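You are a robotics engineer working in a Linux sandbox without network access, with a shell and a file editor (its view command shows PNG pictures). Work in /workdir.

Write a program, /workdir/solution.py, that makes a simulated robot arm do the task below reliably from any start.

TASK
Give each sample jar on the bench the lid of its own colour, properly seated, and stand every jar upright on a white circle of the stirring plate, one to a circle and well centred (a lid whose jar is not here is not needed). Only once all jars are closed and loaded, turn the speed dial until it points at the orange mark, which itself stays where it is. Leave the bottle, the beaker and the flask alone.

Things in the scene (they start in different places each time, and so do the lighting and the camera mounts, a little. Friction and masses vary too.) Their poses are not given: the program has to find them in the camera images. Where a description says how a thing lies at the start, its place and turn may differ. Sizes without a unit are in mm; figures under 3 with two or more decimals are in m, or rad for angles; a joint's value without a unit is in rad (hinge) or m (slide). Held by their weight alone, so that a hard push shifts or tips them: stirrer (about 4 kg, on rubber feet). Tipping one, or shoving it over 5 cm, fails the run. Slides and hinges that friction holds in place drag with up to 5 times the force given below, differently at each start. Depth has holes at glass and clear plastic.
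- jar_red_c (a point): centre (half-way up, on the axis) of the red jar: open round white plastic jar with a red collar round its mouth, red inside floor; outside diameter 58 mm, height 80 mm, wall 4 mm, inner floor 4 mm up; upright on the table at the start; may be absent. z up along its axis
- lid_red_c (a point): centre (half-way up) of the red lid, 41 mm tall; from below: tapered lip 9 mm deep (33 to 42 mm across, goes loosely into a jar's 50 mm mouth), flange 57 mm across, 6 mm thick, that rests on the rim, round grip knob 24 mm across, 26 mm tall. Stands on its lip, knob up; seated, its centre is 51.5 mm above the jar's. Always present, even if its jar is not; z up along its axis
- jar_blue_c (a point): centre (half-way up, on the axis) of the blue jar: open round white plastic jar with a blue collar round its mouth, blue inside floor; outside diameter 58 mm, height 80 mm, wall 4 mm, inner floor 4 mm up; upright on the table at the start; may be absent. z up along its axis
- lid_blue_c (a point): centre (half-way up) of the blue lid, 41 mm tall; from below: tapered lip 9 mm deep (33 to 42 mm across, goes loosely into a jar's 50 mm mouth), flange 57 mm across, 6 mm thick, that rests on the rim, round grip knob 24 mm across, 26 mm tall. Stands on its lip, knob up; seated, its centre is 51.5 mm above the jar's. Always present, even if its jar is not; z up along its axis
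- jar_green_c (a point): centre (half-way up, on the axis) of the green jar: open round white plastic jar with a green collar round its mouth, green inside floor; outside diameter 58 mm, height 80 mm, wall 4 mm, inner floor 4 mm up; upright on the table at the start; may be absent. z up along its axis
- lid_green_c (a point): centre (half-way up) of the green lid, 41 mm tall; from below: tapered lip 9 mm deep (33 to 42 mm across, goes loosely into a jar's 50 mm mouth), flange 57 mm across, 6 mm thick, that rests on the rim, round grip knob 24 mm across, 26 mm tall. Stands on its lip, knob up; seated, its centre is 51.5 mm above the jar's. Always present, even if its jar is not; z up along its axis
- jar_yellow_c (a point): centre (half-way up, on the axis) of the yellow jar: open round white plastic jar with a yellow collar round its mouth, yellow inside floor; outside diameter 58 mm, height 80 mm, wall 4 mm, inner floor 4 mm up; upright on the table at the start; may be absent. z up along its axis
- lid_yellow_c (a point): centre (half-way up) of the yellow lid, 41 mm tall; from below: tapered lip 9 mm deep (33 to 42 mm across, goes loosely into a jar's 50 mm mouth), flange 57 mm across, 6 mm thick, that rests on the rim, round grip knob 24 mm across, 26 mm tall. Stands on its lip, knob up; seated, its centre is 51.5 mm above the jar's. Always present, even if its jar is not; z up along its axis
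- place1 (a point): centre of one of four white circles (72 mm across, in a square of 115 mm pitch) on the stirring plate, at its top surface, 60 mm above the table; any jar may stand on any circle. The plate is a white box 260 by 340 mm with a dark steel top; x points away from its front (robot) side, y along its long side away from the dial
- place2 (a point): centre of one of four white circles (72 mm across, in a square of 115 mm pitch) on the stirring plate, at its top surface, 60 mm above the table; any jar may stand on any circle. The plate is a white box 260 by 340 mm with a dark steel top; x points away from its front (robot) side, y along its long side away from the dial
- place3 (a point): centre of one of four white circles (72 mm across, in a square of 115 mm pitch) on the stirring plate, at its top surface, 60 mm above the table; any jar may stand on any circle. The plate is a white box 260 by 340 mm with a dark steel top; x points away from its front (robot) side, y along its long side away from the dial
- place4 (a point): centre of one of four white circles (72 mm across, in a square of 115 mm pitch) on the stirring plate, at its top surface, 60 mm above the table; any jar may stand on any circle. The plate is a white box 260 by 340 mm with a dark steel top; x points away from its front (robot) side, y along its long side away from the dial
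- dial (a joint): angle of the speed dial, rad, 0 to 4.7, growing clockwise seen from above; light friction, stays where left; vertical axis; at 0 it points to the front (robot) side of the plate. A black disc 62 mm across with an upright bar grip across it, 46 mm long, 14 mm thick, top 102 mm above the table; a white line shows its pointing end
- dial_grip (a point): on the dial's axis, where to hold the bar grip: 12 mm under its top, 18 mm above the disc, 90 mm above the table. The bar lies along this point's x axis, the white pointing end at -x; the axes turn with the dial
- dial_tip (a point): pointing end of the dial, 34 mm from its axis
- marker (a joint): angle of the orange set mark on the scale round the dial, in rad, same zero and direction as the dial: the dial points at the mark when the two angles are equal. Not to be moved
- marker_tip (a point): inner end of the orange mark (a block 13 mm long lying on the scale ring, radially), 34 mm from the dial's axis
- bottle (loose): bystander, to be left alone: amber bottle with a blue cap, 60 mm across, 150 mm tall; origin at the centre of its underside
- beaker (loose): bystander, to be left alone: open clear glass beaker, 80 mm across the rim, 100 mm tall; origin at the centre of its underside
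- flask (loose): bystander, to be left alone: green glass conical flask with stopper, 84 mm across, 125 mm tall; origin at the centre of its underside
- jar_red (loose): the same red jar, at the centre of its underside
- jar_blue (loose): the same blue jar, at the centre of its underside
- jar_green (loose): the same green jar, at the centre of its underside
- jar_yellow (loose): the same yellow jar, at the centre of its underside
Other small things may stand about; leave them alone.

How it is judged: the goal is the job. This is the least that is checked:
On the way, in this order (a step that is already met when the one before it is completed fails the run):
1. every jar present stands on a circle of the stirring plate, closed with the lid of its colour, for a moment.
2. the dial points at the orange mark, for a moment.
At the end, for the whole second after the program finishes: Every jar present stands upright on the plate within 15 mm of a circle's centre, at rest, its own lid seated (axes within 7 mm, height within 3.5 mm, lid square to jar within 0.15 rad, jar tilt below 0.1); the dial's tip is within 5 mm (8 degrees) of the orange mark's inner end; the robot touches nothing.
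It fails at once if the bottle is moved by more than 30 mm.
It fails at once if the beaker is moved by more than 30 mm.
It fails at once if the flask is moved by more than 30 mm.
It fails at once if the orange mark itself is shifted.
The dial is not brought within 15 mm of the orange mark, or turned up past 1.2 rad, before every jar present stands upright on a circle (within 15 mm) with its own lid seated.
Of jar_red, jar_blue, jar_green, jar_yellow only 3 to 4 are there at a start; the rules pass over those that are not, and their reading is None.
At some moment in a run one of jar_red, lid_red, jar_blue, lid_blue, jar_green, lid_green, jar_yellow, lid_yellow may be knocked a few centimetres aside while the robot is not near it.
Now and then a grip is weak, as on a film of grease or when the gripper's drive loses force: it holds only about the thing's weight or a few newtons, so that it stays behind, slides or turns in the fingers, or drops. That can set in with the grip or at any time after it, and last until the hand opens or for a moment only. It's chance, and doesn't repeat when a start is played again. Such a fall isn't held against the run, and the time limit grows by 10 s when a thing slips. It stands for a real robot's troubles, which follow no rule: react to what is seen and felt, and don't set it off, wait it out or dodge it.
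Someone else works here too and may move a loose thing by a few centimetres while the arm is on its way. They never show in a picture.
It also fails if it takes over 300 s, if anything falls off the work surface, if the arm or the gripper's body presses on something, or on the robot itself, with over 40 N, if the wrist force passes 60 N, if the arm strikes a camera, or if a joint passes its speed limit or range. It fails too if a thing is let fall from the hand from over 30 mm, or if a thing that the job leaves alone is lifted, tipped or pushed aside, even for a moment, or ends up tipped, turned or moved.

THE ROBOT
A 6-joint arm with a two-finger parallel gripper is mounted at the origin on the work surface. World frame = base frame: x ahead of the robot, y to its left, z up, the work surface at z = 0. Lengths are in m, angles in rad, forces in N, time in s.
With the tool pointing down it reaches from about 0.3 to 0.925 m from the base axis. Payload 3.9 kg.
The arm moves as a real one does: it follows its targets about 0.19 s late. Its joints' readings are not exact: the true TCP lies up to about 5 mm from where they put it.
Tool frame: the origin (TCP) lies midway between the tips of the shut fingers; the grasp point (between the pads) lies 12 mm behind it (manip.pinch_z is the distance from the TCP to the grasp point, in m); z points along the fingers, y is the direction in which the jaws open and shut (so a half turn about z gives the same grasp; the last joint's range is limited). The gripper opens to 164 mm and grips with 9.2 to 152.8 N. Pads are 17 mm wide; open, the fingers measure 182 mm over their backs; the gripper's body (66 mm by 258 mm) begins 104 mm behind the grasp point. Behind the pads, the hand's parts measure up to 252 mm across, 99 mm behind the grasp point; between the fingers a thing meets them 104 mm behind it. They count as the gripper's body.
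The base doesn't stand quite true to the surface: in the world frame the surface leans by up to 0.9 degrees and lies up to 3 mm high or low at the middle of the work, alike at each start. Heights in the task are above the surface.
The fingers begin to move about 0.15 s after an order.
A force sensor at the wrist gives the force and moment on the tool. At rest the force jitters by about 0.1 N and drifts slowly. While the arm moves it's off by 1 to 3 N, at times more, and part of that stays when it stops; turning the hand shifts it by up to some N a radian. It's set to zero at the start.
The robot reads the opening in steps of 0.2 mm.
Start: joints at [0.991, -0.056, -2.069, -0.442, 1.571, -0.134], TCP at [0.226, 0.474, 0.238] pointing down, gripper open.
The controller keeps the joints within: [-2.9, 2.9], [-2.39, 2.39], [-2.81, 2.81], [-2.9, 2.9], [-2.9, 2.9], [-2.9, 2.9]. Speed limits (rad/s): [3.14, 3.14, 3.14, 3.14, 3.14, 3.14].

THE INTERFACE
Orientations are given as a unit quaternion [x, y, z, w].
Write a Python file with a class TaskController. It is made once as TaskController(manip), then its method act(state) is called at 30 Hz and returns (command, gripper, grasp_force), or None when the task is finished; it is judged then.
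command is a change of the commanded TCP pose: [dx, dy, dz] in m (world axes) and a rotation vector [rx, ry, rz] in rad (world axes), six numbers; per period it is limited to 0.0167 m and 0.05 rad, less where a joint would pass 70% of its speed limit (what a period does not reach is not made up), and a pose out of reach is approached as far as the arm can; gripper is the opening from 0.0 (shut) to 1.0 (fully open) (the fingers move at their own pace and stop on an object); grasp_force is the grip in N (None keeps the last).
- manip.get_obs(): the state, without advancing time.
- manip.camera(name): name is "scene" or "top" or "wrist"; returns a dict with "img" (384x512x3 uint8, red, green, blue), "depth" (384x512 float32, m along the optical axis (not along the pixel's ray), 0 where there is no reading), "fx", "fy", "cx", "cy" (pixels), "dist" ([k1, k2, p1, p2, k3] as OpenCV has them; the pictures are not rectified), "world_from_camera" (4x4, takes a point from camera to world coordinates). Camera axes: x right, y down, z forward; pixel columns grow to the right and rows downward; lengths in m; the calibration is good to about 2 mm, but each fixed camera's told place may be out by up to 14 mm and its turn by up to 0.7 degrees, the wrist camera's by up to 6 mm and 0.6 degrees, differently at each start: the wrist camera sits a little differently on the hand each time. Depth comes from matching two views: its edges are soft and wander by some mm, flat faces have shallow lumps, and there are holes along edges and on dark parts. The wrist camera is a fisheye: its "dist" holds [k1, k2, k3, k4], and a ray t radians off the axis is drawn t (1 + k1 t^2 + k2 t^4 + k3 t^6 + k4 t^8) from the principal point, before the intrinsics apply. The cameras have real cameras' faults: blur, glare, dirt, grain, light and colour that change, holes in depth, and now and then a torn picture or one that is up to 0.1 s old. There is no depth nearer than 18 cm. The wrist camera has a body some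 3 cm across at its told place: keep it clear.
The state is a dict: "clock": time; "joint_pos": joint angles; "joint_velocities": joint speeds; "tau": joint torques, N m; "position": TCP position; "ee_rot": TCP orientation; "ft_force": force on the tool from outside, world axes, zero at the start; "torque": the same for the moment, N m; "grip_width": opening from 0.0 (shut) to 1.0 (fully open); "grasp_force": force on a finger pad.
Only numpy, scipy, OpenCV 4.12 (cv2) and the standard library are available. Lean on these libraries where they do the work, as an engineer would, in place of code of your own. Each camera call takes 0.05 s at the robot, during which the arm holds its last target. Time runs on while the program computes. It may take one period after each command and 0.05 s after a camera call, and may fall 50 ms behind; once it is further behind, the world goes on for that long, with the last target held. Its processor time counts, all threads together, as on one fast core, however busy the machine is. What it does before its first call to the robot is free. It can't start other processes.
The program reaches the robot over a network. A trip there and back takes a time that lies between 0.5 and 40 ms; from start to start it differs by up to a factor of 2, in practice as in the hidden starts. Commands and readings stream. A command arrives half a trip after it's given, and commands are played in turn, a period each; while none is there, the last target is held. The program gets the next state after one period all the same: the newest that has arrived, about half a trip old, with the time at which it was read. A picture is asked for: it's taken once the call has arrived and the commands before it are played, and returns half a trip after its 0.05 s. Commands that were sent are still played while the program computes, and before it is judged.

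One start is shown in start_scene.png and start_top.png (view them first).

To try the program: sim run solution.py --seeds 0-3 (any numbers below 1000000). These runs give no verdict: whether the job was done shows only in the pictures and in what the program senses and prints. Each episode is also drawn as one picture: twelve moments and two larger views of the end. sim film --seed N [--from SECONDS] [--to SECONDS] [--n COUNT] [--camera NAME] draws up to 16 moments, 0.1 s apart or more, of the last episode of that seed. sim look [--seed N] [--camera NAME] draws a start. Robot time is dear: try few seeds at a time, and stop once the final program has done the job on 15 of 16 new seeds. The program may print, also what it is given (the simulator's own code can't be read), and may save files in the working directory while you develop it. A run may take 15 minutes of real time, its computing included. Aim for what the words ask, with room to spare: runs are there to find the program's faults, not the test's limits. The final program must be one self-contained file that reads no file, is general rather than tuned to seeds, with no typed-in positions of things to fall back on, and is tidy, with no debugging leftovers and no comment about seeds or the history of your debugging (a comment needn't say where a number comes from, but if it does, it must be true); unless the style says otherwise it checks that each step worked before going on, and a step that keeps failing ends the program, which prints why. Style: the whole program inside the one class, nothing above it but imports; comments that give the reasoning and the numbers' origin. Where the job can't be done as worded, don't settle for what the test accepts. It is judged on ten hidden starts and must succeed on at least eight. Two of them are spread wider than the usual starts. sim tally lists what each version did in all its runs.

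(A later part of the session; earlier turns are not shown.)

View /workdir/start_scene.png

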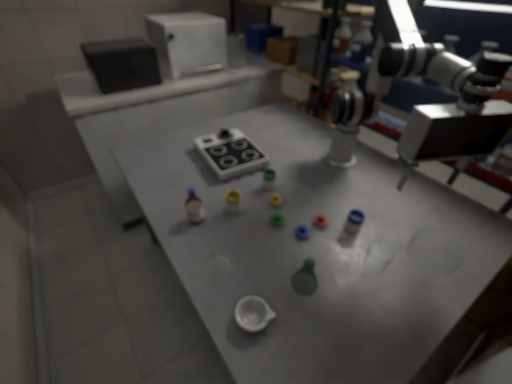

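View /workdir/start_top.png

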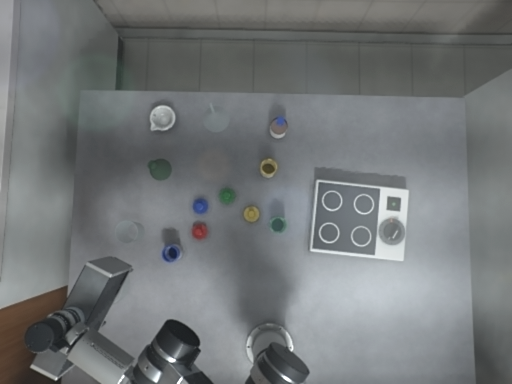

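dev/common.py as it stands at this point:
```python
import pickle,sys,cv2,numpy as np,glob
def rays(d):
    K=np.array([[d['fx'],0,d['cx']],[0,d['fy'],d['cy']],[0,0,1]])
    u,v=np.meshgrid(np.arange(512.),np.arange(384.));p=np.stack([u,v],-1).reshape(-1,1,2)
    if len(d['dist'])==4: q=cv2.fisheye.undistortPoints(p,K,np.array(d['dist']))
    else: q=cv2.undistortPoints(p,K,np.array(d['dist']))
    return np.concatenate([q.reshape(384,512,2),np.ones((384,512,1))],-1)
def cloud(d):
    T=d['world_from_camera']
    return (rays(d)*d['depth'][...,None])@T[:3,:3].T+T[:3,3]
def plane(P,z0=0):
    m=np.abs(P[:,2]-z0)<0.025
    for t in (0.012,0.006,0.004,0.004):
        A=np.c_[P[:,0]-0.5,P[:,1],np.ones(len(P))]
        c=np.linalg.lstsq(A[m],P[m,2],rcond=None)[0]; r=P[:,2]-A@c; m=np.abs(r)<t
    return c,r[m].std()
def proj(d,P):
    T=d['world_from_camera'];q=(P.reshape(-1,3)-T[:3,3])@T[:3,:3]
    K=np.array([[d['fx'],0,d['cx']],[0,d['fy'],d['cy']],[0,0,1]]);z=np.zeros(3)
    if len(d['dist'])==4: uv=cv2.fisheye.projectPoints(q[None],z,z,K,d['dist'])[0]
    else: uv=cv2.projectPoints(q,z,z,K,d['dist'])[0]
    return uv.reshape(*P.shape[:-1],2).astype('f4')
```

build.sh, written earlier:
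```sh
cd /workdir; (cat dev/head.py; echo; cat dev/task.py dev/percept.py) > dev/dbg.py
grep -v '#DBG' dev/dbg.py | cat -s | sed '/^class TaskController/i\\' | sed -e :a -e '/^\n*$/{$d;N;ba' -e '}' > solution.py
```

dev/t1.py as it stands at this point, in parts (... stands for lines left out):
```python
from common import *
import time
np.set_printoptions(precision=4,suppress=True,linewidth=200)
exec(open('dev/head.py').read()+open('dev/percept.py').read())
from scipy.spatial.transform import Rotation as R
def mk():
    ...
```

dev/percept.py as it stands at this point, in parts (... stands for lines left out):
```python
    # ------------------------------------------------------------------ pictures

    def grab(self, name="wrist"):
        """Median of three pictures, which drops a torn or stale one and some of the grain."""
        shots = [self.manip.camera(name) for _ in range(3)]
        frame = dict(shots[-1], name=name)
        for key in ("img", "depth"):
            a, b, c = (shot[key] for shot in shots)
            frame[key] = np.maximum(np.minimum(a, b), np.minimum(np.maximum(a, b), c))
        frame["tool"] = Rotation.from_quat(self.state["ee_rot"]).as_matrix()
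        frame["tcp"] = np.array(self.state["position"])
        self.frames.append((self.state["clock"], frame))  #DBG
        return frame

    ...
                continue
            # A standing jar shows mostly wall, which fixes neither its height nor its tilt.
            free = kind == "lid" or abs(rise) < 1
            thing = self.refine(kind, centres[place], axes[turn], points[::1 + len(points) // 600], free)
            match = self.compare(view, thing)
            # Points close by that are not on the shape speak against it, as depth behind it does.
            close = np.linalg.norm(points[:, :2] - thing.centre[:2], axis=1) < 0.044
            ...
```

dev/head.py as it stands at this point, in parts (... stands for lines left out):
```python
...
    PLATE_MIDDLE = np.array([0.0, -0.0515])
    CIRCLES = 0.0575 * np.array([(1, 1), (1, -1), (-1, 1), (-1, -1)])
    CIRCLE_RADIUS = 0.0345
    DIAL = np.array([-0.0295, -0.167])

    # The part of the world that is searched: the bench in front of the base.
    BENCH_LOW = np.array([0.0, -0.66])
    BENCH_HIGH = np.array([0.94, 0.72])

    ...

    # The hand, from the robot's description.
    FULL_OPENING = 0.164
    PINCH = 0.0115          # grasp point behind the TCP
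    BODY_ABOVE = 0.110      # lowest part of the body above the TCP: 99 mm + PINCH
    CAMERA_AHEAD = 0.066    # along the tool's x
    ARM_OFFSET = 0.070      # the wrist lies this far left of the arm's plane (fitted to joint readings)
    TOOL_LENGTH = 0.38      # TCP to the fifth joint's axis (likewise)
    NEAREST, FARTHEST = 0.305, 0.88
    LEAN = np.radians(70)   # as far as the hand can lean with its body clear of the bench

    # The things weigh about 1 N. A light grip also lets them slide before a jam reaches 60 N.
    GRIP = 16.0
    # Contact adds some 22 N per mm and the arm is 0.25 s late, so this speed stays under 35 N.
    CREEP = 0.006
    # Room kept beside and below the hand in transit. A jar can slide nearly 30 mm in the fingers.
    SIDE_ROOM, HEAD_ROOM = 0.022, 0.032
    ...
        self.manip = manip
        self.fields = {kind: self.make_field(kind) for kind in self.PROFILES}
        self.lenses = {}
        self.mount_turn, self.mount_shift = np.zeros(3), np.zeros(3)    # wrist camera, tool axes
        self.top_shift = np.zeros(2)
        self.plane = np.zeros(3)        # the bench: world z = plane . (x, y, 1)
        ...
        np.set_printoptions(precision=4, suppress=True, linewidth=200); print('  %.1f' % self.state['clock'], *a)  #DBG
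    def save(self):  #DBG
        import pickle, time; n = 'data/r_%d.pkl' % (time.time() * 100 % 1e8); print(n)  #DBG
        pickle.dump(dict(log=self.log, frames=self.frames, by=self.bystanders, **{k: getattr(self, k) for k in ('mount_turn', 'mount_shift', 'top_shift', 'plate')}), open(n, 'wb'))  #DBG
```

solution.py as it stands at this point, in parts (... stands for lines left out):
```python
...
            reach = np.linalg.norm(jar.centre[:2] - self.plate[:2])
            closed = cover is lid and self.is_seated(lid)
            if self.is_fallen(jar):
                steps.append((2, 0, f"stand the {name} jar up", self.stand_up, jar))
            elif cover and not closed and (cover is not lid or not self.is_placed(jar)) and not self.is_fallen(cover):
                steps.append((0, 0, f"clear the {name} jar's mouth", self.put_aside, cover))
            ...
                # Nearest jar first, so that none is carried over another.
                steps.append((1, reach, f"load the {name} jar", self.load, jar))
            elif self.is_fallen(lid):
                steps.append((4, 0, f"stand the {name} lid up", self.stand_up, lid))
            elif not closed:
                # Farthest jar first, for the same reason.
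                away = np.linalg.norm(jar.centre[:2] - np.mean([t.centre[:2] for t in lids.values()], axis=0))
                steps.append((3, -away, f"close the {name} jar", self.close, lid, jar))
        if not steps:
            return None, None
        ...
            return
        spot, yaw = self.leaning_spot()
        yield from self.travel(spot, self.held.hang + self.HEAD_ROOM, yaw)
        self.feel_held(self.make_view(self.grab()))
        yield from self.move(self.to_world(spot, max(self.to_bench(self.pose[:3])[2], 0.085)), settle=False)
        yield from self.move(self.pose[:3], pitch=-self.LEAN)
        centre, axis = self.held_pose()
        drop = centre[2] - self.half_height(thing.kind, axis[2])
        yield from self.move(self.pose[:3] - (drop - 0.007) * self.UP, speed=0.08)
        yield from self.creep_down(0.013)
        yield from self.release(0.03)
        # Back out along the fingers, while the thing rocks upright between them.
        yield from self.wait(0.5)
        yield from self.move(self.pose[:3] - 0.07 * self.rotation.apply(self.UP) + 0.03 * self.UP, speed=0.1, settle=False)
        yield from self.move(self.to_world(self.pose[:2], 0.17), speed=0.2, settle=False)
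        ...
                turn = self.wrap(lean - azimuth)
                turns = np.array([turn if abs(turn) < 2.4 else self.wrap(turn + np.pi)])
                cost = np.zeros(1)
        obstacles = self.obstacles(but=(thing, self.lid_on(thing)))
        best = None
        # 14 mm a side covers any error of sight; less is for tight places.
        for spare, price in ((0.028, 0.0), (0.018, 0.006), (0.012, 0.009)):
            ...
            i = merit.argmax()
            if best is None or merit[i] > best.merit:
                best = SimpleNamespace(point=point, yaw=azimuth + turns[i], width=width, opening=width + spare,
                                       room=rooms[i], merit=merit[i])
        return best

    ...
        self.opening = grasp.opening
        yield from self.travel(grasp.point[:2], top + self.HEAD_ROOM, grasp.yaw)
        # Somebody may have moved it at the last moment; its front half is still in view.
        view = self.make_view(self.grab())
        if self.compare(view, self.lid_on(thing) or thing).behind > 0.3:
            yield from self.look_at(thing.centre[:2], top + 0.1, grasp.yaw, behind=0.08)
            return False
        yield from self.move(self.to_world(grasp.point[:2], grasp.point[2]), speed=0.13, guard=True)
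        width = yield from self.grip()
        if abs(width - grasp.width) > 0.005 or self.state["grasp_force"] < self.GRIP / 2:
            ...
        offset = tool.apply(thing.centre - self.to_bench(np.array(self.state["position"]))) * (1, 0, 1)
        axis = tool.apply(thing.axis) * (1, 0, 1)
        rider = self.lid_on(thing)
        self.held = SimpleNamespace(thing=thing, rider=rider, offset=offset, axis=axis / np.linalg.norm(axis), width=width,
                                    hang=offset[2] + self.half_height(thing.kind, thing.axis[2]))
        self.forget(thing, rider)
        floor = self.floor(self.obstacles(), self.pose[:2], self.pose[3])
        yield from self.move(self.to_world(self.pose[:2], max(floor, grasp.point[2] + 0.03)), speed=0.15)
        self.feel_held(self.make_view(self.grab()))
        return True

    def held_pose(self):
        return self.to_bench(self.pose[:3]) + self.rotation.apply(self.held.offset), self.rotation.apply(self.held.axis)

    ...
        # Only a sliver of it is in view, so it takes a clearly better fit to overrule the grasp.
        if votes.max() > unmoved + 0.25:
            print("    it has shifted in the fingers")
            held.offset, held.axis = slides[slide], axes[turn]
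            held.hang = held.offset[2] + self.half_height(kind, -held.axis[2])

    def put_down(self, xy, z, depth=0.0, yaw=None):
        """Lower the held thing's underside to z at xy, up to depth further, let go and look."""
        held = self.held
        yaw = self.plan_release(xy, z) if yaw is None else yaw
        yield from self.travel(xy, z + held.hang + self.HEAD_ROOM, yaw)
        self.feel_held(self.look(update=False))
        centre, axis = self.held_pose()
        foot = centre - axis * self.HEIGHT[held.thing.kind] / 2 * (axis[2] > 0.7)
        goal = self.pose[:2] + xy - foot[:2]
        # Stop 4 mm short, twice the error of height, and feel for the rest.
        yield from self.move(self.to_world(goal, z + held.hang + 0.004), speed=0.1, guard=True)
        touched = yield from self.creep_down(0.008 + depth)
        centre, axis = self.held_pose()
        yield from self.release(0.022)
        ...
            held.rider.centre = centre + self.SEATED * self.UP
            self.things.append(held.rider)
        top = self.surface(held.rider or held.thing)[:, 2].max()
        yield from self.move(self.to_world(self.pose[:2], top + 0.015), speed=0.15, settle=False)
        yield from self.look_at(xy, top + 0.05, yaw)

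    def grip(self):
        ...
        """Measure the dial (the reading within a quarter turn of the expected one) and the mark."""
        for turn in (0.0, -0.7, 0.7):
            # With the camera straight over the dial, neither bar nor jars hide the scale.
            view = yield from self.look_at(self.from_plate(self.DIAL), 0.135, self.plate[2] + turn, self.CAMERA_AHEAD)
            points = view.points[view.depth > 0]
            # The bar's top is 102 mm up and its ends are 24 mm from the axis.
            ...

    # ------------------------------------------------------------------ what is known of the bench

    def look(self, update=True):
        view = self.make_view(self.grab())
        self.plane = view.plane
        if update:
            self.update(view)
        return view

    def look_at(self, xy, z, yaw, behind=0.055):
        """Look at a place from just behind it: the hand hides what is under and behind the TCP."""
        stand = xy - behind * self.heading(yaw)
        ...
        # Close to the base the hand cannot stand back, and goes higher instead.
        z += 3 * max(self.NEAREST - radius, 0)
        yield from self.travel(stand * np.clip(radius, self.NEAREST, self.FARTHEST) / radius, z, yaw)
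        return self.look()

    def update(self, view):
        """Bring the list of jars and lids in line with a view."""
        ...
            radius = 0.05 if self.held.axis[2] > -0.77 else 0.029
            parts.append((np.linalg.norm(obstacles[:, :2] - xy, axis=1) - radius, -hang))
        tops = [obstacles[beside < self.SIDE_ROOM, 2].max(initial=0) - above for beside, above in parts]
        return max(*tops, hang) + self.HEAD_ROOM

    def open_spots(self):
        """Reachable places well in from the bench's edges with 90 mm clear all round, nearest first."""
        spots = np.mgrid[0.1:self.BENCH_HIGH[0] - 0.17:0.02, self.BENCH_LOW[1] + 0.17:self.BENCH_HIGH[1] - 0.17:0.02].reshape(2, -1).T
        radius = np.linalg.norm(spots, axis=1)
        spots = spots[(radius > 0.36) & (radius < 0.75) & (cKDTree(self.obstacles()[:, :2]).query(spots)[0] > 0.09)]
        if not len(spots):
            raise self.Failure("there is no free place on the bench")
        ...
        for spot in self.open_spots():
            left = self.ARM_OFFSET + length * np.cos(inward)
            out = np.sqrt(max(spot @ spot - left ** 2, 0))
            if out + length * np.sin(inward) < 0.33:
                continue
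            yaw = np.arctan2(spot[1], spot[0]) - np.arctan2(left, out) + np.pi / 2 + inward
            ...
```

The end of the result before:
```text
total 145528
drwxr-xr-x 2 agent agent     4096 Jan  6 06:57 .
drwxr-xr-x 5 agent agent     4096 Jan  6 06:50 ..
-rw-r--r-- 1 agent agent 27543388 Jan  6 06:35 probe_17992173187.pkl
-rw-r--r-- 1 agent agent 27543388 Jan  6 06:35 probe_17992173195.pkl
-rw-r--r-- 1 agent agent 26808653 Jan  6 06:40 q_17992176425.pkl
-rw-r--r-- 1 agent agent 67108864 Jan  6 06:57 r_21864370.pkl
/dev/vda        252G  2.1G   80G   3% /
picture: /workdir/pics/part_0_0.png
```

```bash
cd /workdir; rm data/r_*; cat > dev/probe3.py <<'E'
import numpy as np, pickle, time, cv2
from scipy.spatial.transform import Rotation as R
class TaskController:
    def __init__(s, m):
        s.m=m; s.g=s.run(); s.log=[]
    def move(s,p,yaw,pitch,n=60):
        p=np.array(p); r=R.from_euler('xyz',[np.pi,pitch,yaw])
        dp=(p-s.p); dr=(r*s.r.inv()).as_rotvec()
        for w in np.diff((1-np.cos(np.linspace(0,np.pi,n+1)))/2): yield np.r_[dp,dr]*w,.4,None
        s.p=p;s.r=r
        for i in range(15): yield np.zeros(6),.4,None
        print(p,s.st['position'].round(4),s.st['joint_pos'].round(2),s.st['ft_force'].round(1))
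    def run(s):
        s.p=np.array(s.st['position']); s.r=R.from_quat(s.st['ee_rot'])
        t=time.time()
        yield from s.move((0.4,0.2,0.3),0.4,0)
        print('75 steps',time.time()-t);t=time.time()
        F=[s.m.camera('wrist') for i in range(60)]
        print('60 cams',time.time()-t)
        D=np.array([f['depth'][:200] for f in F]);I=np.array([f['img'][:200] for f in F]);md=np.median(D,0);mi=np.median(I,0)
        e=np.array([np.mean((abs(d-md)>0.01)&(d>0)&(md>0)) for d in D]);e2=np.array([abs(i-mi).mean() for i in I]);print(e.round(3),e2.round(1),(D==0).mean((1,2)).round(3))
        cv2.imwrite('pics/torn.png',np.vstack([np.hstack([I[k][...,::-1],cv2.applyColorMap(np.clip(D[k]*400,0,255).astype('u1'),20)]) for k in (e.argmax(),e2.argmax(),e.argmin())]))
        yield from s.move((0.4,-0.2,0.3),0.4,0)
        yield from s.move((0.2,-0.45,0.3),-0.3,0)
        yield from s.move((0.2,-0.45,0.3),-0.3,-1.22,70)
        yield from s.move((0.2,-0.45,0.12),-0.3,-1.22)
        yield from s.move((0.2,-0.45,0.2),-0.3,0,70)
        yield from s.move((0.15,-0.24,0.2),-1,0)
        yield from s.move((0.15,-0.24,0.03),-1,0)
        pickle.dump(s.log,open('data/kin.pkl','wb'))
    def act(s,st):
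        s.st=st;s.log.append(st)
        return next(s.g,None)
E
time sim run dev/probe3.py --seeds 2
cat > dev/kin.py <<'E'
from common import *
from scipy.optimize import least_squares
from scipy.spatial.transform import Rotation as R
log=pickle.load(open('data/kin.pkl','rb'))
Q=np.array([s['joint_pos'] for s in log]);P=np.array([s['position'] for s in log]);Z=R.from_quat([s['ee_rot'] for s in log]).apply([0,0,1])
def fk(x,Q):
    a=Q[:,1];b=a-Q[:,2];c=b+Q[:,3]
    r=x[0]*np.sin(a)+x[1]*np.sin(b)+x[2]*np.sin(c);z=x[0]*np.cos(a)+x[1]*np.cos(b)+x[2]*np.cos(c)+x[3]
    return np.c_[r*np.cos(Q[:,0])-x[4]*np.sin(Q[:,0]),r*np.sin(Q[:,0])+x[4]*np.cos(Q[:,0]),z]+x[5]*Z
r=least_squares(lambda x:(fk(x,Q)-P).ravel(),[.4,.4,.1,0,.07,.3]);print(r.x,abs(r.fun).max())
E
python3 dev/kin.py
```

```text
seed 2: ran (26.87 s, 0.23 s of it while the program computed)
  peaks (forces smoothed over 0.04 s; joint_speed as a share of its limit): {'wrist_N': 2.14, 'joint_speed': 0.31}
  printed:
    [0.4 0.2 0.3] [0.4    0.2003 0.3003] [ 0.31 -0.31 -2.08 -0.2   1.57 -0.09] [-0.2 -0.1  0. ]
    75 steps 3.254847526550293
    60 cams 44.95095157623291
    [0.004 0.004 0.004 0.005 0.004 0.005 0.004 0.005 0.005 0.004 0.004 0.005
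     0.004 0.004 0.004 0.005 0.004 0.004 0.004 0.005 0.004 0.005 0.004 0.004
     0.004 0.004 0.005 0.005 0.005 0.004 0.004 0.004 0.004 0.005 0.005 0.004
     0.004 0.004 0.004 0.004 0.004 0.005 0.004 0.004 0.004 0.005 0.004 0.004
     0.004 0.005 0.004 0.004 0.005 0.004 0.004 0.004 0.004 0.004 0.005 0.004] [1.9 1.9 1.9 1.8 1.9 1.8 0.3 0.3 1.8 0.3 1.3 0.3 0.3 0.3 0.3 0.3 0.3 0.3
     0.3 0.3 0.3 0.3 0.3 0.3 0.3 0.3 0.3 0.3 0.3 0.3 1.9 1.8 0.3 0.3 0.3 1.2
     0.3 0.3 1.9 0.3 0.3 1.8 0.3 0.3 0.3 0.3 0.3 0.3 0.3 0.3 0.3 0.3 0.3 0.4
     0.3 0.3 0.3 0.3 0.3 0.3] [0.104 0.104 0.103 0.103 0.102 0.104 0.104 0.103 0.103 0.104 0.103 0.104
     0.103 0.104 0.104 0.103 0.103 0.103 0.103 0.104 0.103 0.103 0.104 0.104
     0.104 0.103 0.104 0.103 0.103 0.103 0.104 0.104 0.104 0.103 0.105 0.104
     0.103 0.103 0.104 0.102 0.103 0.107 0.103 0.104 0.103 0.104 0.103 0.103
     0.104 0.104 0.103 0.104 0.103 0.103 0.102 0.104 0.103 0.102 0.104 0.104]
    [ 0.4 -0.2  0.3] [ 0.4    -0.1996  0.3003] [-0.62 -0.31 -2.08 -0.2   1.57 -1.02] [-0.1  0.  -0.1]
    [ 0.2  -0.45  0.3 ] [ 0.2003 -0.4497  0.3003] [-1.3  -0.19 -2.   -0.24  1.57 -1.  ] [-0.1 -0.2 -0. ]
    [ 0.2  -0.45  0.3 ] [ 0.2001 -0.4498  0.3003] [-1.96 -0.32 -2.55 -0.42  2.78 -1.83] [-0.4  0.  -0. ]
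    [ 0.2  -0.45  0.12] [ 0.2    -0.45    0.1205] [-1.96  0.6  -2.8  -1.59  2.78 -1.83] [-0.2 -0.3 -0.2]
    [ 0.2  -0.45  0.2 ] [ 0.2    -0.4498  0.2002] [-1.3  -0.09 -2.22 -0.56  1.57 -1.  ] [-0.2 -0.3 -0.3]
    [ 0.15 -0.24  0.2 ] [ 0.1501 -0.2399  0.2003] [-1.26 -0.78 -2.55 -0.2   1.57 -0.26] [-0.4 -0.1  0.1]
    [ 0.15 -0.24  0.03] [ 0.1633 -0.2619  0.0736] [-1.24 -0.26 -2.81 -0.94  1.57 -0.24] [-0.5 -0.1 -0.1]
seed 2 drawn, picture: /workdir/pics/film_10_2.png
1 run
[0.42298 0.35559 0.22265 0.27352 0.07023 0.30529] 2.481423400091387e-11

real	1m19.913s
user	0m0.050s
sys	0m0.014s
```

```bash
cd /workdir; python3 - <<'E'
import re
def sub(f,a,b,n=1):
    s=open(f).read(); assert a in s,(f,a); open(f,'w').write(s.replace(a,b))
P,T,H='dev/percept.py','dev/task.py','dev/head.py'
sub(P,'''    def grab(self, name="wrist"):
        """Median of three pictures, which drops a torn or stale one and some of the grain."""
        shots = [self.manip.camera(name) for _ in range(3)]
        frame = dict(shots[-1], name=name)
        for key in ("img", "depth"):
            a, b, c = (shot[key] for shot in shots)
            frame[key] = np.maximum(np.minimum(a, b), np.minimum(np.maximum(a, b), c))
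''','''    def grab(self, name="wrist", count=1):
        """A picture, or the median of several. The arm is at rest, so a torn or stale one will do."""
        shots = [self.manip.camera(name) for _ in range(count)]
        frame = dict(shots[-1], name=name)
        if count > 1:
            for key in ("img", "depth"):
                frame[key] = np.median([shot[key] for shot in shots], axis=0).astype(frame[key].dtype)
''')
sub(P,'self.frames.append((self.state["clock"], frame))','self.frames.append((self.state["clock"], dict(frame, img=cv2.imencode(".jpg", frame["img"], [1, 97, cv2.IMWRITE_JPEG_SAMPLING_FACTOR, cv2.IMWRITE_JPEG_SAMPLING_FACTOR_444])[1], depth=cv2.imencode(".png", np.clip(frame["depth"] * 1e4, 0, 65535).astype("u2"))[1])))')
sub(P,'''            thing = self.refine(kind, centres[place], axes[turn], points[::1 + len(points) // 600], free)
''','''            # The wall of the jar under a lid must not pull at the lid.
            own = points[points[:, 2] > self.support(grid[place]) + (0.078 if lift else 0)]
            thing = self.refine(kind, centres[place], axes[turn], own[::1 + len(own) // 600], free)
''')
sub(H,'''    ARM_OFFSET = 0.070      # the wrist lies this far left of the arm's plane (fitted to joint readings)
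    TOOL_LENGTH = 0.38      # TCP to the fifth joint's axis (likewise)
    NEAREST, FARTHEST = 0.305, 0.88
''','''
    # The arm, fitted to its joint readings.
    SHOULDER = 0.2735       # height of the second joint
    WRIST_LINK = 0.2227     # fourth joint to the tool's axis
    TOOL_LENGTH = 0.3053    # from there to the TCP
    ARM_OFFSET = 0.070      # the wrist lies this far left of the arm's plane
    FOLDED = 0.153          # second to fourth joint, with the elbow 0.03 rad short of its limit
    NEAREST, FARTHEST = 0.29, 0.89
''')
sub(H,"    PINCH = 0.0115          # grasp point behind the TCP\n","")
sub(H,"99 mm + PINCH","99 + 11.5 mm")
sub(H,"    DIAL = np.array([-0.0295, -0.167])","    DIAL = np.array([-0.030, -0.166])")
sub(T,'''    def look(self, update=True):
        view = self.make_view(self.grab())''','''    def look(self, update=True, count=1):
        view = self.make_view(self.grab(count=count))''')
sub(T,"def look_at(self, xy, z, yaw, behind=0.055):","def look_at(self, xy, z, yaw, behind=0.055, count=1):")
sub(T,"        return self.look()\n","        return self.look(count=count)\n")
sub(T,"self.plate[2] + turn, self.CAMERA_AHEAD)","self.plate[2] + turn, self.CAMERA_AHEAD, count=3)")
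sub(T,"self.feel_held(self.make_view(self.grab()))","self.feel_held(self.look(update=False))")
sub(T,'''        view = self.make_view(self.grab())
        if self.compare(view, self.lid_on''','''        if self.compare(self.look(update=False), self.lid_on''')
sub(T,'steps.append((2, 0, f"stand the {name} jar up"','# Fallen things come last, when the bench has most room for standing them up.\n                steps.append((4, 0, f"stand the {name} jar up"')
sub(T,'steps.append((4, 0, f"stand the {name} lid up"','steps.append((3, 0, f"stand the {name} lid up"')
sub(T,'steps.append((3, -away','steps.append((2, -away')
# reach
sub(T,'''        return max(*tops, hang) + self.HEAD_ROOM
''','''        return max(max(*tops, hang) + self.HEAD_ROOM, self.lowest_reach(xy))

    def lowest_reach(self, xy, pitch=0.0):
        """Near the base the elbow's range keeps the TCP up; pointing the fingers inward helps."""
        sin, cos = np.sin(pitch), np.cos(pitch)
        out = np.sqrt(max(xy @ xy - self.ARM_OFFSET ** 2, 0)) + self.TOOL_LENGTH * sin - self.WRIST_LINK * cos
        if out >= self.FOLDED:
            return 0.0
        return self.SHOULDER + np.sqrt(max(self.FOLDED ** 2 - out ** 2, 0)) - self.TOOL_LENGTH * cos - self.WRIST_LINK * sin
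''')
sub(T,'''        obstacles = self.obstacles(but=(thing, self.lid_on(thing)))
''','''        pitch = next((p for p in np.arange(0, 0.3, 0.04) if self.lowest_reach(xy, p * 0.85) < point[2] - 0.003), 0.3)
        if pitch and len(turns) > 1:
            cost = cost + (np.abs(turns) > 0.5)
        obstacles = self.obstacles(but=(thing, self.lid_on(thing)))
''')
sub(T,"room=rooms[i], merit=merit[i])","pitch=pitch * np.sign(np.cos(turns[i])), room=rooms[i], merit=merit[i])")
sub(T,"yield from self.move(self.to_world(grasp.point[:2], grasp.point[2]), speed=0.13, guard=True)","""if grasp.pitch:
            yield from self.move(self.pose[:3], pitch=grasp.pitch, settle=False)
        yield from self.move(self.to_world(grasp.point[:2], grasp.point[2]), speed=0.15, guard=True)""")
sub(T,'''        self.held = SimpleNamespace(thing=thing, rider=rider, offset=offset, axis=axis / np.linalg.norm(axis), width=width,
                                    hang=offset[2] + self.half_height(thing.kind, thing.axis[2]))
''','''        self.held = SimpleNamespace(thing=thing, rider=rider, width=width)
        self.set_held(offset, axis / np.linalg.norm(axis))
''')
sub(T,'''            held.offset, held.axis = slides[slide], axes[turn]
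            held.hang = held.offset[2] + self.half_height(kind, -held.axis[2])
''','''            self.set_held(slides[slide], axes[turn])
''')
sub(T,'''    def held_pose(self):''','''    def set_held(self, offset, axis):
        """The held thing's centre and axis in tool axes, and how far it hangs below the TCP."""
        self.held.offset, self.held.axis = offset, axis
        self.held.hang = offset[2] + self.half_height(self.held.thing.kind, -axis[2])

    def held_pose(self):''')
sub(T,'''        yield from self.move(self.to_world(self.pose[:2], max(floor, grasp.point[2] + 0.03)), speed=0.15)
''','''        yield from self.move(self.to_world(self.pose[:2], max(floor, grasp.point[2] + 0.036)), speed=0.18)
        if grasp.pitch:
            yield from self.move(self.pose[:3], pitch=0.0)
''')
sub(T,'''        centre, axis = self.held_pose()
        foot = centre - axis * self.HEIGHT[held.thing.kind] / 2 * (axis[2] > 0.7)
        goal = self.pose[:2] + xy - foot[:2]
        # Stop 4 mm short, twice the error of height, and feel for the rest.
        yield from self.move(self.to_world(goal, z + held.hang + 0.004), speed=0.1, guard=True)
        touched = yield from self.creep_down(0.008 + depth)
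''','''        standing = held.axis[2] < -0.7
        if standing and abs(held.axis[0]) > 0.08:
            # It hangs askew in the fingers: lean the hand to bring it upright.
            yield from self.move(self.pose[:3], pitch=np.clip(-np.arcsin(held.axis[0]), -0.3, 0.3))
        centre, axis = self.held_pose()
        foot = centre - standing * axis * self.HEIGHT[held.thing.kind] / 2
        foot[2] = centre[2] - self.half_height(held.thing.kind, axis[2])
        # Stop 3 mm short, twice the error of height, and feel for the rest.
        goal = self.to_bench(self.pose[:3]) + self.at_height(xy, z + 0.003) - foot
        yield from self.move(self.to_world(goal[:2], goal[2]), speed=0.1, guard=True)
        touched = yield from self.creep_down(0.008 + depth)
''')
sub(T,'''        yield from self.move(self.to_world(self.pose[:2], top + 0.015), speed=0.15, settle=False)
''','''        yield from self.move(self.to_world(self.pose[:2], top + 0.035), speed=0.2, settle=False)
''')
sub(T,"(radius > 0.36)","(radius > 0.40)")
sub(T,"if out + length * np.sin(inward) < 0.33:","# Nearer than this, the folded elbow would bring the wrist against the base.\n            if out + length * np.sin(inward) < 0.41:")
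sub(T,"np.mgrid[0.1:self.BENCH_HIGH[0] - 0.17:0.02, self.BENCH_LOW[1] + 0.17:self.BENCH_HIGH[1] - 0.17:0.02]","np.mgrid[0.0:self.BENCH_HIGH[0] - 0.15:0.02, self.BENCH_LOW[1] + 0.15:self.BENCH_HIGH[1] - 0.15:0.02]")
sub(H,"BENCH_LOW = np.array([0.0, -0.66])","BENCH_LOW = np.array([-0.12, -0.66])")
sub(H,"CREEP = 0.006","CREEP = 0.007")
E
sh dev/build.sh
cat > dev/rl.py <<'E'
from common import *
np.set_printoptions(precision=4,suppress=True,linewidth=200)
exec(open('dev/dbg.py').read())
def load(f):
    d=pickle.load(open(f,'rb'));s=TaskController(None)
    for k in ('mount_turn','mount_shift','top_shift','plate'): setattr(s,k,d[k])
    s.bystanders=d['by'];s.state=d['log'][-1][0]
    F=[(t,dict(x,img=cv2.imdecode(x['img'],1),depth=cv2.imdecode(x['depth'],-1).astype('f4')/1e4)) for t,x in d['frames']]
    return s,F,d['log']
def bymap(s):
    im=np.zeros((280,360,3),'u1')
    for x,y,z in s.obstacles():
        cv2.circle(im,(int((0.74-y)*250),int((0.98-x)*250)),1,cv2.applyColorMap(np.uint8([[min(z*1000,255)]]),20)[0,0].tolist(),-1)
    return im
def sheet(F,t0,t1,name='pics/s.png'):
    ims=[]
    for t,d in F:
        if t0<=t<=t1 and d['name']=='wrist':
            h=cloud(d)[...,2];im=cv2.applyColorMap(np.clip((h+0.01)/0.2*255,0,255).astype('u1'),20);im[d['depth']==0]=0
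            a=np.vstack([d['img'][60:225,126:386,::-1],im[60:225,126:386]]).copy();cv2.putText(a,'%.1f'%t,(3,15),0,.5,(0,0,255),1);ims.append(a)
    while len(ims)%6: ims.append(ims[0]*0)
    cv2.imwrite(name,np.vstack([np.hstack(ims[i:i+6]) for i in range(0,len(ims),6)]))
E
time sim run dev/dbg.py --seeds 1-4 > out1.txt; grep -v -E " (cand|held|width|cue) " out1.txt
```

```text
seed 1: ran (181.23 s, 6.73 s of it while the program computed)
  peaks (forces smoothed over 0.04 s; joint_speed as a share of its limit): {'wrist_N': 24.11, 'joint_speed': 0.45}; upsets: ['jar_green knocked at 45.2 s']
  printed:
      18.6 cal [-0.0026  0.0036  0.    ] [0.0019 0.0041 0.0025] [ 0.534  -0.2     0.1807] [ 0.0111 -0.0172]
      18.6 jar [0.7034 0.0183 0.04  ] [0.   0.36 0.   0.  ] 0.92
      18.6 lid [0.6337 0.1447 0.0202] [0.   0.52 0.   0.  ] 0.91
      18.6 jar [0.5099 0.1779 0.04  ] [0.   0.   0.31 0.  ] 0.93
      18.6 lid [0.407  0.1525 0.0212] [0.57 0.   0.   0.  ] 0.78
      18.6 jar [0.5343 0.31   0.04  ] [0.4 0.  0.  0. ] 0.92
      18.6 lid [0.4017 0.2762 0.021 ] [0.   0.   0.   0.57] 0.94
      18.6 jar [0.3156 0.312  0.04  ] [0.   0.   0.   0.52] 0.94
      18.6 lid [0.4087 0.4657 0.0204] [0.   0.   0.45 0.  ] 0.93
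     18.6 s: load the yellow jar
      21.4 grasp [0.705  0.0204 0.04  ] [0. 0. 1.] 0.86 yaw -0.15 open 0.086 room 0.027
      29.3 down True gap 0.0002
      31.4 placed [-0.0001 -0.0004  0.04  ] [0. 0. 1.] age 0.0 0.86
     31.4 s: load the green jar
      33.5 grasp [0.5107 0.1812 0.04  ] [0. 0. 1.] 0.87 yaw 0.34 open 0.086 room 0.055
      41.9 down True gap 0.0004
      44.0 placed [ 0.0001 -0.0002  0.04  ] [0. 0. 1.] age 0.0 0.85
     44.0 s: load the red jar
      46.6 grasp [0.5355 0.3147 0.04  ] [0. 0. 1.] 0.88 yaw 0.53 open 0.086 room 0.088
      55.1 down True gap 0.0002
      57.2 new jar [ 0.5614 -0.1876  0.1   ] [0. 0. 1.] 0.92 [-0.    0.    0.37 -0.  ]
      57.2 gone jar [ 0.601  -0.2465  0.1   ]
      57.2 placed [-0.     -0.0003  0.04  ] [0. 0. 1.] age 0.0 0.89
     57.2 s: load the green jar
      58.5 grasp [ 0.5629 -0.1881  0.1   ] [0. 0. 1.] 0.81 yaw -0.32 open 0.086 room 0.027
      65.3 down True gap 0.0002
      67.3 placed [-0.0002 -0.0003  0.04  ] [0. 0. 1.] age 0.0 0.85
     67.3 s: load the blue jar
      69.8 grasp [0.3157 0.3155 0.04  ] [0. 0. 1.] 0.89 yaw 0.79 open 0.086 room 0.030
      80.3 down True gap 0.0006
      82.4 placed [ 0.0008 -0.0005  0.04  ] [0. 0. 1.] age 0.0 0.84
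     82.4 s: close the yellow jar
      84.8 grasp [0.6333 0.1465 0.0203] [-0. -0.  1.] 0.95 yaw 0.23 open 0.052 room 0.146
     88.0 s: the lid slipped out of the fingers
      90.6 new lid [0.6333 0.1464 0.0201] [0.   0.01 1.  ] 0.99 [0.   0.43 0.   0.  ]
     90.6 s: close the yellow jar
      92.4 grasp [0.632  0.1469 0.0203] [-0.01  0.01  1.  ] 0.94 yaw 0.23 open 0.052 room 0.147
      103.4 down True gap -0.0004
      105.3 placed [0.0002 0.001  0.0112] [-0.001 -0.005  1.   ] age 0.0 0.9
    105.3 s: close the blue jar
      108.0 grasp [0.4009 0.2783 0.0206] [-0.  0.  1.] 0.92 yaw 0.61 open 0.052 room 0.059
      119.5 down True gap 0.0002
      121.5 placed [ 0.0003 -0.0004  0.0115] [-0.002 -0.001  1.   ] age 0.0 0.87
    121.5 s: close the green jar
      124.7 grasp [0.4072 0.4651 0.0204] [ 0. -0.  1.] 0.93 yaw 1.20 open 0.052 room 0.023
      136.4 down True gap -0.0003
      138.3 placed [ 0.001  -0.0004  0.0112] [-0.004 -0.004  1.   ] age 0.0 0.87
    138.3 s: close the red jar
      140.4 grasp [0.4074 0.1538 0.0204] [-0.01 -0.    1.  ] 0.96 yaw 0.36 open 0.052 room 1.000
      150.6 down True gap -0.0000
      152.5 placed [-0.0005 -0.0007  0.0113] [-0.006 -0.003  1.   ] age 0.0 0.89
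    154.0 s: set the dial
      155.7 bar 352 [-0.0312 -0.1652] [-0.0311 -0.1651] [0.0458 0.0136] -0.014267679058128202
        dial at 0.04 rad, mark at 2.93 rad
      158.7 dial grip 0.013882920882603924 [-3.4465  3.943   6.515 ]
      163.7 dial end [-0.0012  0.0007] [ 0.2928 -1.8262  1.8975] 0.013882920882603924 2.7399651024223437
      168.1 bar 354 [-0.0306 -0.1649] [-0.0304 -0.1648] [0.0453 0.0136] -0.0023953171959254504
        dial at 2.74 rad, mark at 2.93 rad
    170.3 s: set the dial
      173.9 dial grip 0.013882920882603924 [-8.9404  8.1444 14.0226]
      175.3 dial end [-0.0007  0.0006] [-1.7937  0.6877  6.7157] 0.013882920882603924 2.928623497849931
      177.4 bar 368 [-0.0306 -0.1651] [-0.0306 -0.1652] [0.0463 0.0138] -0.006156373985970909
        dial at 2.92 rad, mark at 2.93 rad
    Done after 179 s.
    data/r_21923353.pkl
seed 2: ran (144.8 s, 4.81 s of it while the program computed)
  peaks (forces smoothed over 0.04 s; joint_speed as a share of its limit): {'wrist_N': 20.03, 'joint_speed': 0.36}; upsets: ['jar_red was moved 19 mm at 20.5 s', 'lid_yellow knocked at 58.8 s']
  printed:
      18.5 cal [0.004  0.0005 0.    ] [ 0.0045  0.0003 -0.0017] [ 0.5167 -0.3122 -0.1696] [-0.0048 -0.0033]
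      18.5 lid [0.6157 0.0895 0.0214] [0.   0.   0.33 0.  ] 0.8
      18.5 jar [0.4743 0.1043 0.04  ] [0.55 0.   0.   0.  ] 0.87
      18.5 jar [0.5896 0.2382 0.04  ] [0.   0.   0.33 0.  ] 0.84
      18.5 jar [0.4923 0.3062 0.04  ] [0.   0.42 0.   0.  ] 0.9
      18.5 lid [0.476  0.2192 0.0208] [0.   0.   0.   0.48] 0.93
      18.5 lid [0.3784 0.3239 0.0204] [0.   0.45 0.   0.  ] 0.93
      18.5 lid [0.467  0.4637 0.0211] [0.39 0.   0.   0.  ] 0.9
     18.5 s: load the red jar
      21.8 grasp [0.4904 0.0994 0.04  ] [0. 0. 1.] 0.76 yaw 0.20 open 0.086 room 0.052
      30.6 down True gap 0.0007
      32.7 placed [ 0.0007 -0.0008  0.04  ] [0. 0. 1.] age 0.0 0.86
     32.7 s: load the green jar
      35.4 grasp [0.5895 0.2441 0.04  ] [0. 0. 1.] 0.87 yaw 0.39 open 0.086 room 0.041
      44.9 down True gap 0.0003
      46.9 placed [-0.0005 -0.0002  0.04  ] [0. 0. 1.] age 0.0 0.84
     46.9 s: load the yellow jar
      49.7 grasp [0.4927 0.3078 0.04  ] [0. 0. 1.] 0.77 yaw 0.56 open 0.086 room 0.038
      59.2 down True gap 0.0005
      61.2 placed [-0.0011 -0.0003  0.04  ] [0. 0. 1.] age 0.0 0.86
     61.2 s: close the red jar
      64.8 gone lid [0.3758 0.3264 0.0203]
      64.8 grasp [0.4646 0.4625 0.0204] [ 0.01 -0.    1.  ] 0.95 yaw -0.00 open 0.052 room 0.026
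      78.2 down True gap 0.0002
      80.2 placed [0.0011 0.0006 0.0117] [0.004 0.002 1.   ] age 0.0 0.91
     80.2 s: find the yellow lid
      83.5 new lid [0.3504 0.3602 0.0206] [-0.01 -0.01  1.  ] 0.96 [0.   0.16 0.   0.  ]
     83.5 s: close the green jar
      85.8 grasp [0.6134 0.0953 0.0204] [ 0.   -0.01  1.  ] 0.89 yaw 0.15 open 0.052 room 0.122
      96.8 down True gap 0.0002
      98.8 placed [-0.0006 -0.0004  0.0117] [0.005 0.003 1.   ] age 0.0 0.89
     98.8 s: close the yellow jar
      101.8 grasp [0.3482 0.3609 0.0203] [-0. -0.  1.] 0.92 yaw 0.80 open 0.052 room 0.058
      114.1 down True gap 0.0003
      116.0 placed [-0.0006  0.0008  0.0118] [-0.     0.003  1.   ] age 0.0 0.91
    117.6 s: set the dial
      119.2 bar 344 [-0.0298 -0.1661] [-0.03  -0.166] [0.0137 0.0449] -0.015130231142715944
        dial at 0.19 rad, mark at 3.16 rad
      122.2 dial grip 0.013882920882603924 [-1.9068  4.3969  6.0367]
      127.3 dial end [-0.0005  0.0008] [-0.9052  1.7957  6.4401] 0.013882920882603924 2.887521565517714
      131.8 bar 357 [-0.029  -0.1662] [-0.0294 -0.166 ] [0.0461 0.0139] -0.020147930889115706
        dial at 2.87 rad, mark at 3.16 rad
    134.0 s: set the dial
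      137.5 dial grip 0.013882920882603924 [-6.8125  9.2059 13.0733]
      139.0 dial end [-0.0006  0.0007] [-1.5849  1.0559  6.8294] 0.013882920882603924 3.157445865755747
      141.1 bar 353 [-0.0297 -0.1663] [-0.0298 -0.1661] [0.0138 0.0465] -0.015410345317501406
        dial at 3.17 rad, mark at 3.16 rad
    Done after 143 s.
    data/r_21911827.pkl
seed 3: ran (148.76 s, 6.23 s of it while the program computed)
  peaks (forces smoothed over 0.04 s; joint_speed as a share of its limit): {'wrist_N': 26.47, 'joint_speed': 0.45}; upsets: ['jar_red was moved 25 mm at 20.7 s', 'lid_yellow knocked at 38.6 s']
  printed:
      18.6 cal [-0.005   0.0039  0.    ] [-0.0007 -0.0004  0.0037] [ 0.525  -0.0836  0.032 ] [0.0035 0.0087]
      18.6 lid [0.6957 0.1866 0.0206] [0.   0.   0.   0.52] 0.92
      18.6 jar [0.617  0.2935 0.04  ] [0.   0.   0.   0.43] 0.92
      18.6 jar [0.5629 0.1844 0.04  ] [0.   0.49 0.   0.  ] 0.9
      18.6 lid [0.4764 0.0952 0.0202] [0.   0.   0.41 0.  ] 0.82
      18.6 jar [0.4404 0.3445 0.04  ] [0.44 0.   0.   0.  ] 0.88
      18.6 lid [0.4011 0.1973 0.0207] [0.58 0.   0.   0.  ] 0.91
      18.6 jar [0.3378 0.2812 0.04  ] [0.   0.   0.38 0.  ] 0.88
      18.6 lid [0.5606 0.3976 0.0201] [0.   0.51 0.   0.  ] 0.87
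     18.6 s: load the yellow jar
      21.7 grasp [0.5625 0.188  0.04  ] [0. 0. 1.] 0.88 yaw 0.32 open 0.086 room 0.049
      29.8 down True gap 0.0002
      31.8 placed [-0.0001 -0.0012  0.04  ] [0. 0. 1.] age 0.0 0.83
     31.8 s: load the blue jar
      34.1 grasp [0.6159 0.2977 0.04  ] [0. 0. 1.] 0.89 yaw 0.45 open 0.086 room 0.048
      42.5 down True gap 0.0003
      44.5 placed [-0.0001 -0.0008  0.04  ] [0. 0. 1.] age 0.0 0.82
     44.5 s: load the green jar
      46.9 new lid [0.5393 0.469  0.0218] [-0.05 -0.03  1.  ] 0.92 [0.   0.32 0.   0.  ]
      46.9 gone lid [0.5619 0.4003 0.0203]
      46.9 grasp [0.3341 0.2878 0.04  ] [0. 0. 1.] 0.89 yaw 0.71 open 0.086 room 0.045
      55.1 down True gap 0.0006
      57.2 placed [ 0.0002 -0.0011  0.04  ] [0. 0. 1.] age 0.0 0.81
     57.2 s: load the red jar
      59.4 grasp [0.4273 0.3731 0.04  ] [0. 0. 1.] 0.82 yaw 1.33 open 0.086 room 0.025
      68.4 down True gap 0.0003
      70.5 placed [-0.0001 -0.0009  0.04  ] [0. 0. 1.] age 0.0 0.85
     70.5 s: close the yellow jar
      73.1 grasp [0.5386 0.4712 0.0203] [ 0.   -0.01  1.  ] 0.94 yaw 0.72 open 0.052 room 0.026
      85.8 down False gap -0.0050
      87.8 placed [-0.0013  0.0003  0.0113] [-0.002 -0.004  1.   ] age 0.0 0.85
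     87.8 s: close the blue jar
      90.2 grasp [0.6951 0.1872 0.0205] [-0.  0.  1.] 0.91 yaw 0.26 open 0.052 room 0.073
      100.7 down True gap -0.0001
      102.7 placed [-0.0005 -0.0001  0.0115] [-0.008 -0.007  1.   ] age 0.0 0.93
    102.7 s: close the green jar
      104.6 grasp [0.4742 0.0961 0.0203] [-0.  0.  1.] 0.9 yaw -0.85 open 0.052 room 0.026
        it has shifted in the fingers
      115.3 down True gap 0.0001
      117.2 placed [ 0.0009 -0.0002  0.0112] [-0.006  0.     1.   ] age 0.0 0.94
    117.2 s: close the red jar
      119.2 grasp [0.402  0.1983 0.0204] [-0.  0.  1.] 0.94 yaw 0.46 open 0.052 room 0.080
      129.3 down True gap -0.0000
      131.3 placed [ 0.0005 -0.0001  0.0112] [-0.005 -0.     1.   ] age 0.0 0.91
    132.9 s: set the dial
      134.6 bar 360 [-0.0312 -0.1654] [-0.0308 -0.1657] [0.0134 0.0457] -0.0256720893184319
        dial at 0.44 rad, mark at 1.90 rad
      137.9 dial grip 0.013882920882603924 [0.2531 0.1847 0.2662]
      141.2 dial end [-0. -0.] [-0.4314 -2.3709  3.0348] 0.013882920882603924 1.8959252753645353
      144.8 bar 344 [-0.031  -0.1653] [-0.0311 -0.1657] [0.0465 0.0132] 0.0026582527831535696
        dial at 1.87 rad, mark at 1.90 rad
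    Done after 147 s.
    data/r_21915167.pkl
seed 4: ran (154.52 s, 5.73 s of it while the program computed)
  peaks (forces smoothed over 0.04 s; joint_speed as a share of its limit): {'wrist_N': 33.62, 'joint_speed': 0.49}
  printed:
      17.8 cal [-0.0022  0.0041  0.    ] [-0.0018  0.0001 -0.0053] [ 0.466  -0.1403 -0.1639] [ 0.0118 -0.0063]
      17.8 jar [0.682  0.0481 0.04  ] [0.41 0.   0.   0.  ] 0.93
      17.8 lid [0.6689 0.1579 0.0203] [0.   0.47 0.   0.  ] 0.83
      17.8 lid [0.5858 0.0868 0.0204] [0.  0.  0.  0.5] 0.86
      17.8 lid [0.6047 0.2658 0.021 ] [0.57 0.   0.   0.  ] 0.87
      17.8 jar [0.5033 0.3061 0.04  ] [0.  0.  0.  0.4] 0.87
      17.8 lid [0.4084 0.2372 0.0205] [0.   0.   0.36 0.  ] 0.87
      17.8 jar [0.4049 0.1281 0.04  ] [0.   0.47 0.   0.  ] 0.92
      17.8 jar [0.3369 0.364  0.04  ] [0.   0.   0.26 0.  ] 0.94
     17.8 s: load the yellow jar
      21.0 grasp [0.4057 0.1304 0.04  ] [0. 0. 1.] 0.9 yaw 0.31 open 0.086 room 0.043
      29.1 down True gap 0.0020
      31.1 placed [0.0006 0.0002 0.04  ] [0. 0. 1.] age 0.0 0.85
     31.1 s: load the red jar
      33.0 grasp [0.6833 0.0481 0.04  ] [0. 0. 1.] 0.86 yaw -0.10 open 0.086 room 0.028
      41.6 down True gap 0.0002
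      43.7 placed [ 0.0004 -0.0026  0.04  ] [0. 0. 1.] age 0.0 0.77
     43.7 s: load the blue jar
      46.1 grasp [0.5033 0.3085 0.04  ] [0. 0. 1.] 0.85 yaw 0.99 open 0.086 room 0.031
     50.0 s: the jar slipped out of the fingers
      52.6 new jar [0.5028 0.3076 0.04  ] [0. 0. 1.] 0.84 [0.   0.   0.   0.41]
     52.6 s: load the blue jar
      54.2 grasp [0.5021 0.3079 0.04  ] [0. 0. 1.] 0.87 yaw 0.99 open 0.086 room 0.032
      62.4 down True gap 0.0005
      64.5 placed [ 0.0001 -0.      0.04  ] [0. 0. 1.] age 0.0 0.84
     64.5 s: load the green jar
      66.9 grasp [0.3369 0.3668 0.04  ] [0. 0. 1.] 0.85 yaw 0.83 open 0.086 room 0.062
      75.6 down True gap 0.0005
      77.6 placed [-0.0004  0.0005  0.04  ] [0. 0. 1.] age 0.0 0.8
     77.6 s: close the red jar
      79.8 grasp [0.607  0.2674 0.0204] [-0.    0.01  1.  ] 0.95 yaw 0.41 open 0.052 room 0.035
      91.0 down True gap 0.0002
      93.0 placed [0.0014 0.0004 0.012 ] [ 0.002 -0.003  1.   ] age 0.0 0.9
     93.0 s: close the yellow jar
      95.3 grasp [0.6686 0.1561 0.0205] [ 0. -0.  1.] 0.93 yaw 0.23 open 0.052 room 0.056
      106.2 down True gap 0.0003
      108.2 placed [ 0.0012 -0.      0.0119] [-0.001 -0.003  1.   ] age 0.0 0.9
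    108.2 s: close the blue jar
      110.1 grasp [0.586  0.0862 0.0205] [ 0. -0.  1.] 0.95 yaw 0.15 open 0.052 room 0.033
      120.6 down True gap 0.0005
      122.5 placed [ 0.0009 -0.0009  0.012 ] [ 0.004 -0.007  1.   ] age 0.0 0.89
    122.5 s: close the green jar
      124.6 grasp [0.4097 0.2402 0.0205] [0. 0. 1.] 0.94 yaw 0.53 open 0.052 room 1.000
      135.1 down True gap 0.0004
      137.0 placed [0.0006 0.0007 0.0119] [ 0.003 -0.003  1.   ] age 0.0 0.9
    138.6 s: set the dial
      140.4 bar 339 [-0.0321 -0.165 ] [-0.0313 -0.1651] [0.0137 0.0459] 0.02570288318149383
        dial at 0.43 rad, mark at 1.90 rad
      143.7 dial grip 0.013882920882603924 [ 0.9031 -0.5304 -0.7811]
      147.0 dial end [-0.0001 -0.0002] [-1.5381 -1.5554  4.3364] 0.013882920882603924 1.8956649321027288
      150.7 bar 335 [-0.0311 -0.1648] [-0.031  -0.1647] [0.0447 0.0136] -0.013670099560456395
        dial at 1.88 rad, mark at 1.90 rad
    Done after 153 s.
    data/r_21916584.pkl
seed 1 drawn, picture: /workdir/pics/film_14_1.png
seed 2 drawn, picture: /workdir/pics/film_14_2.png
seed 3 drawn, picture: /workdir/pics/film_14_3.png
seed 4 drawn, picture: /workdir/pics/film_14_4.png
4 run

real	6m41.355s
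user	0m0.043s
sys	0m0.007s
```

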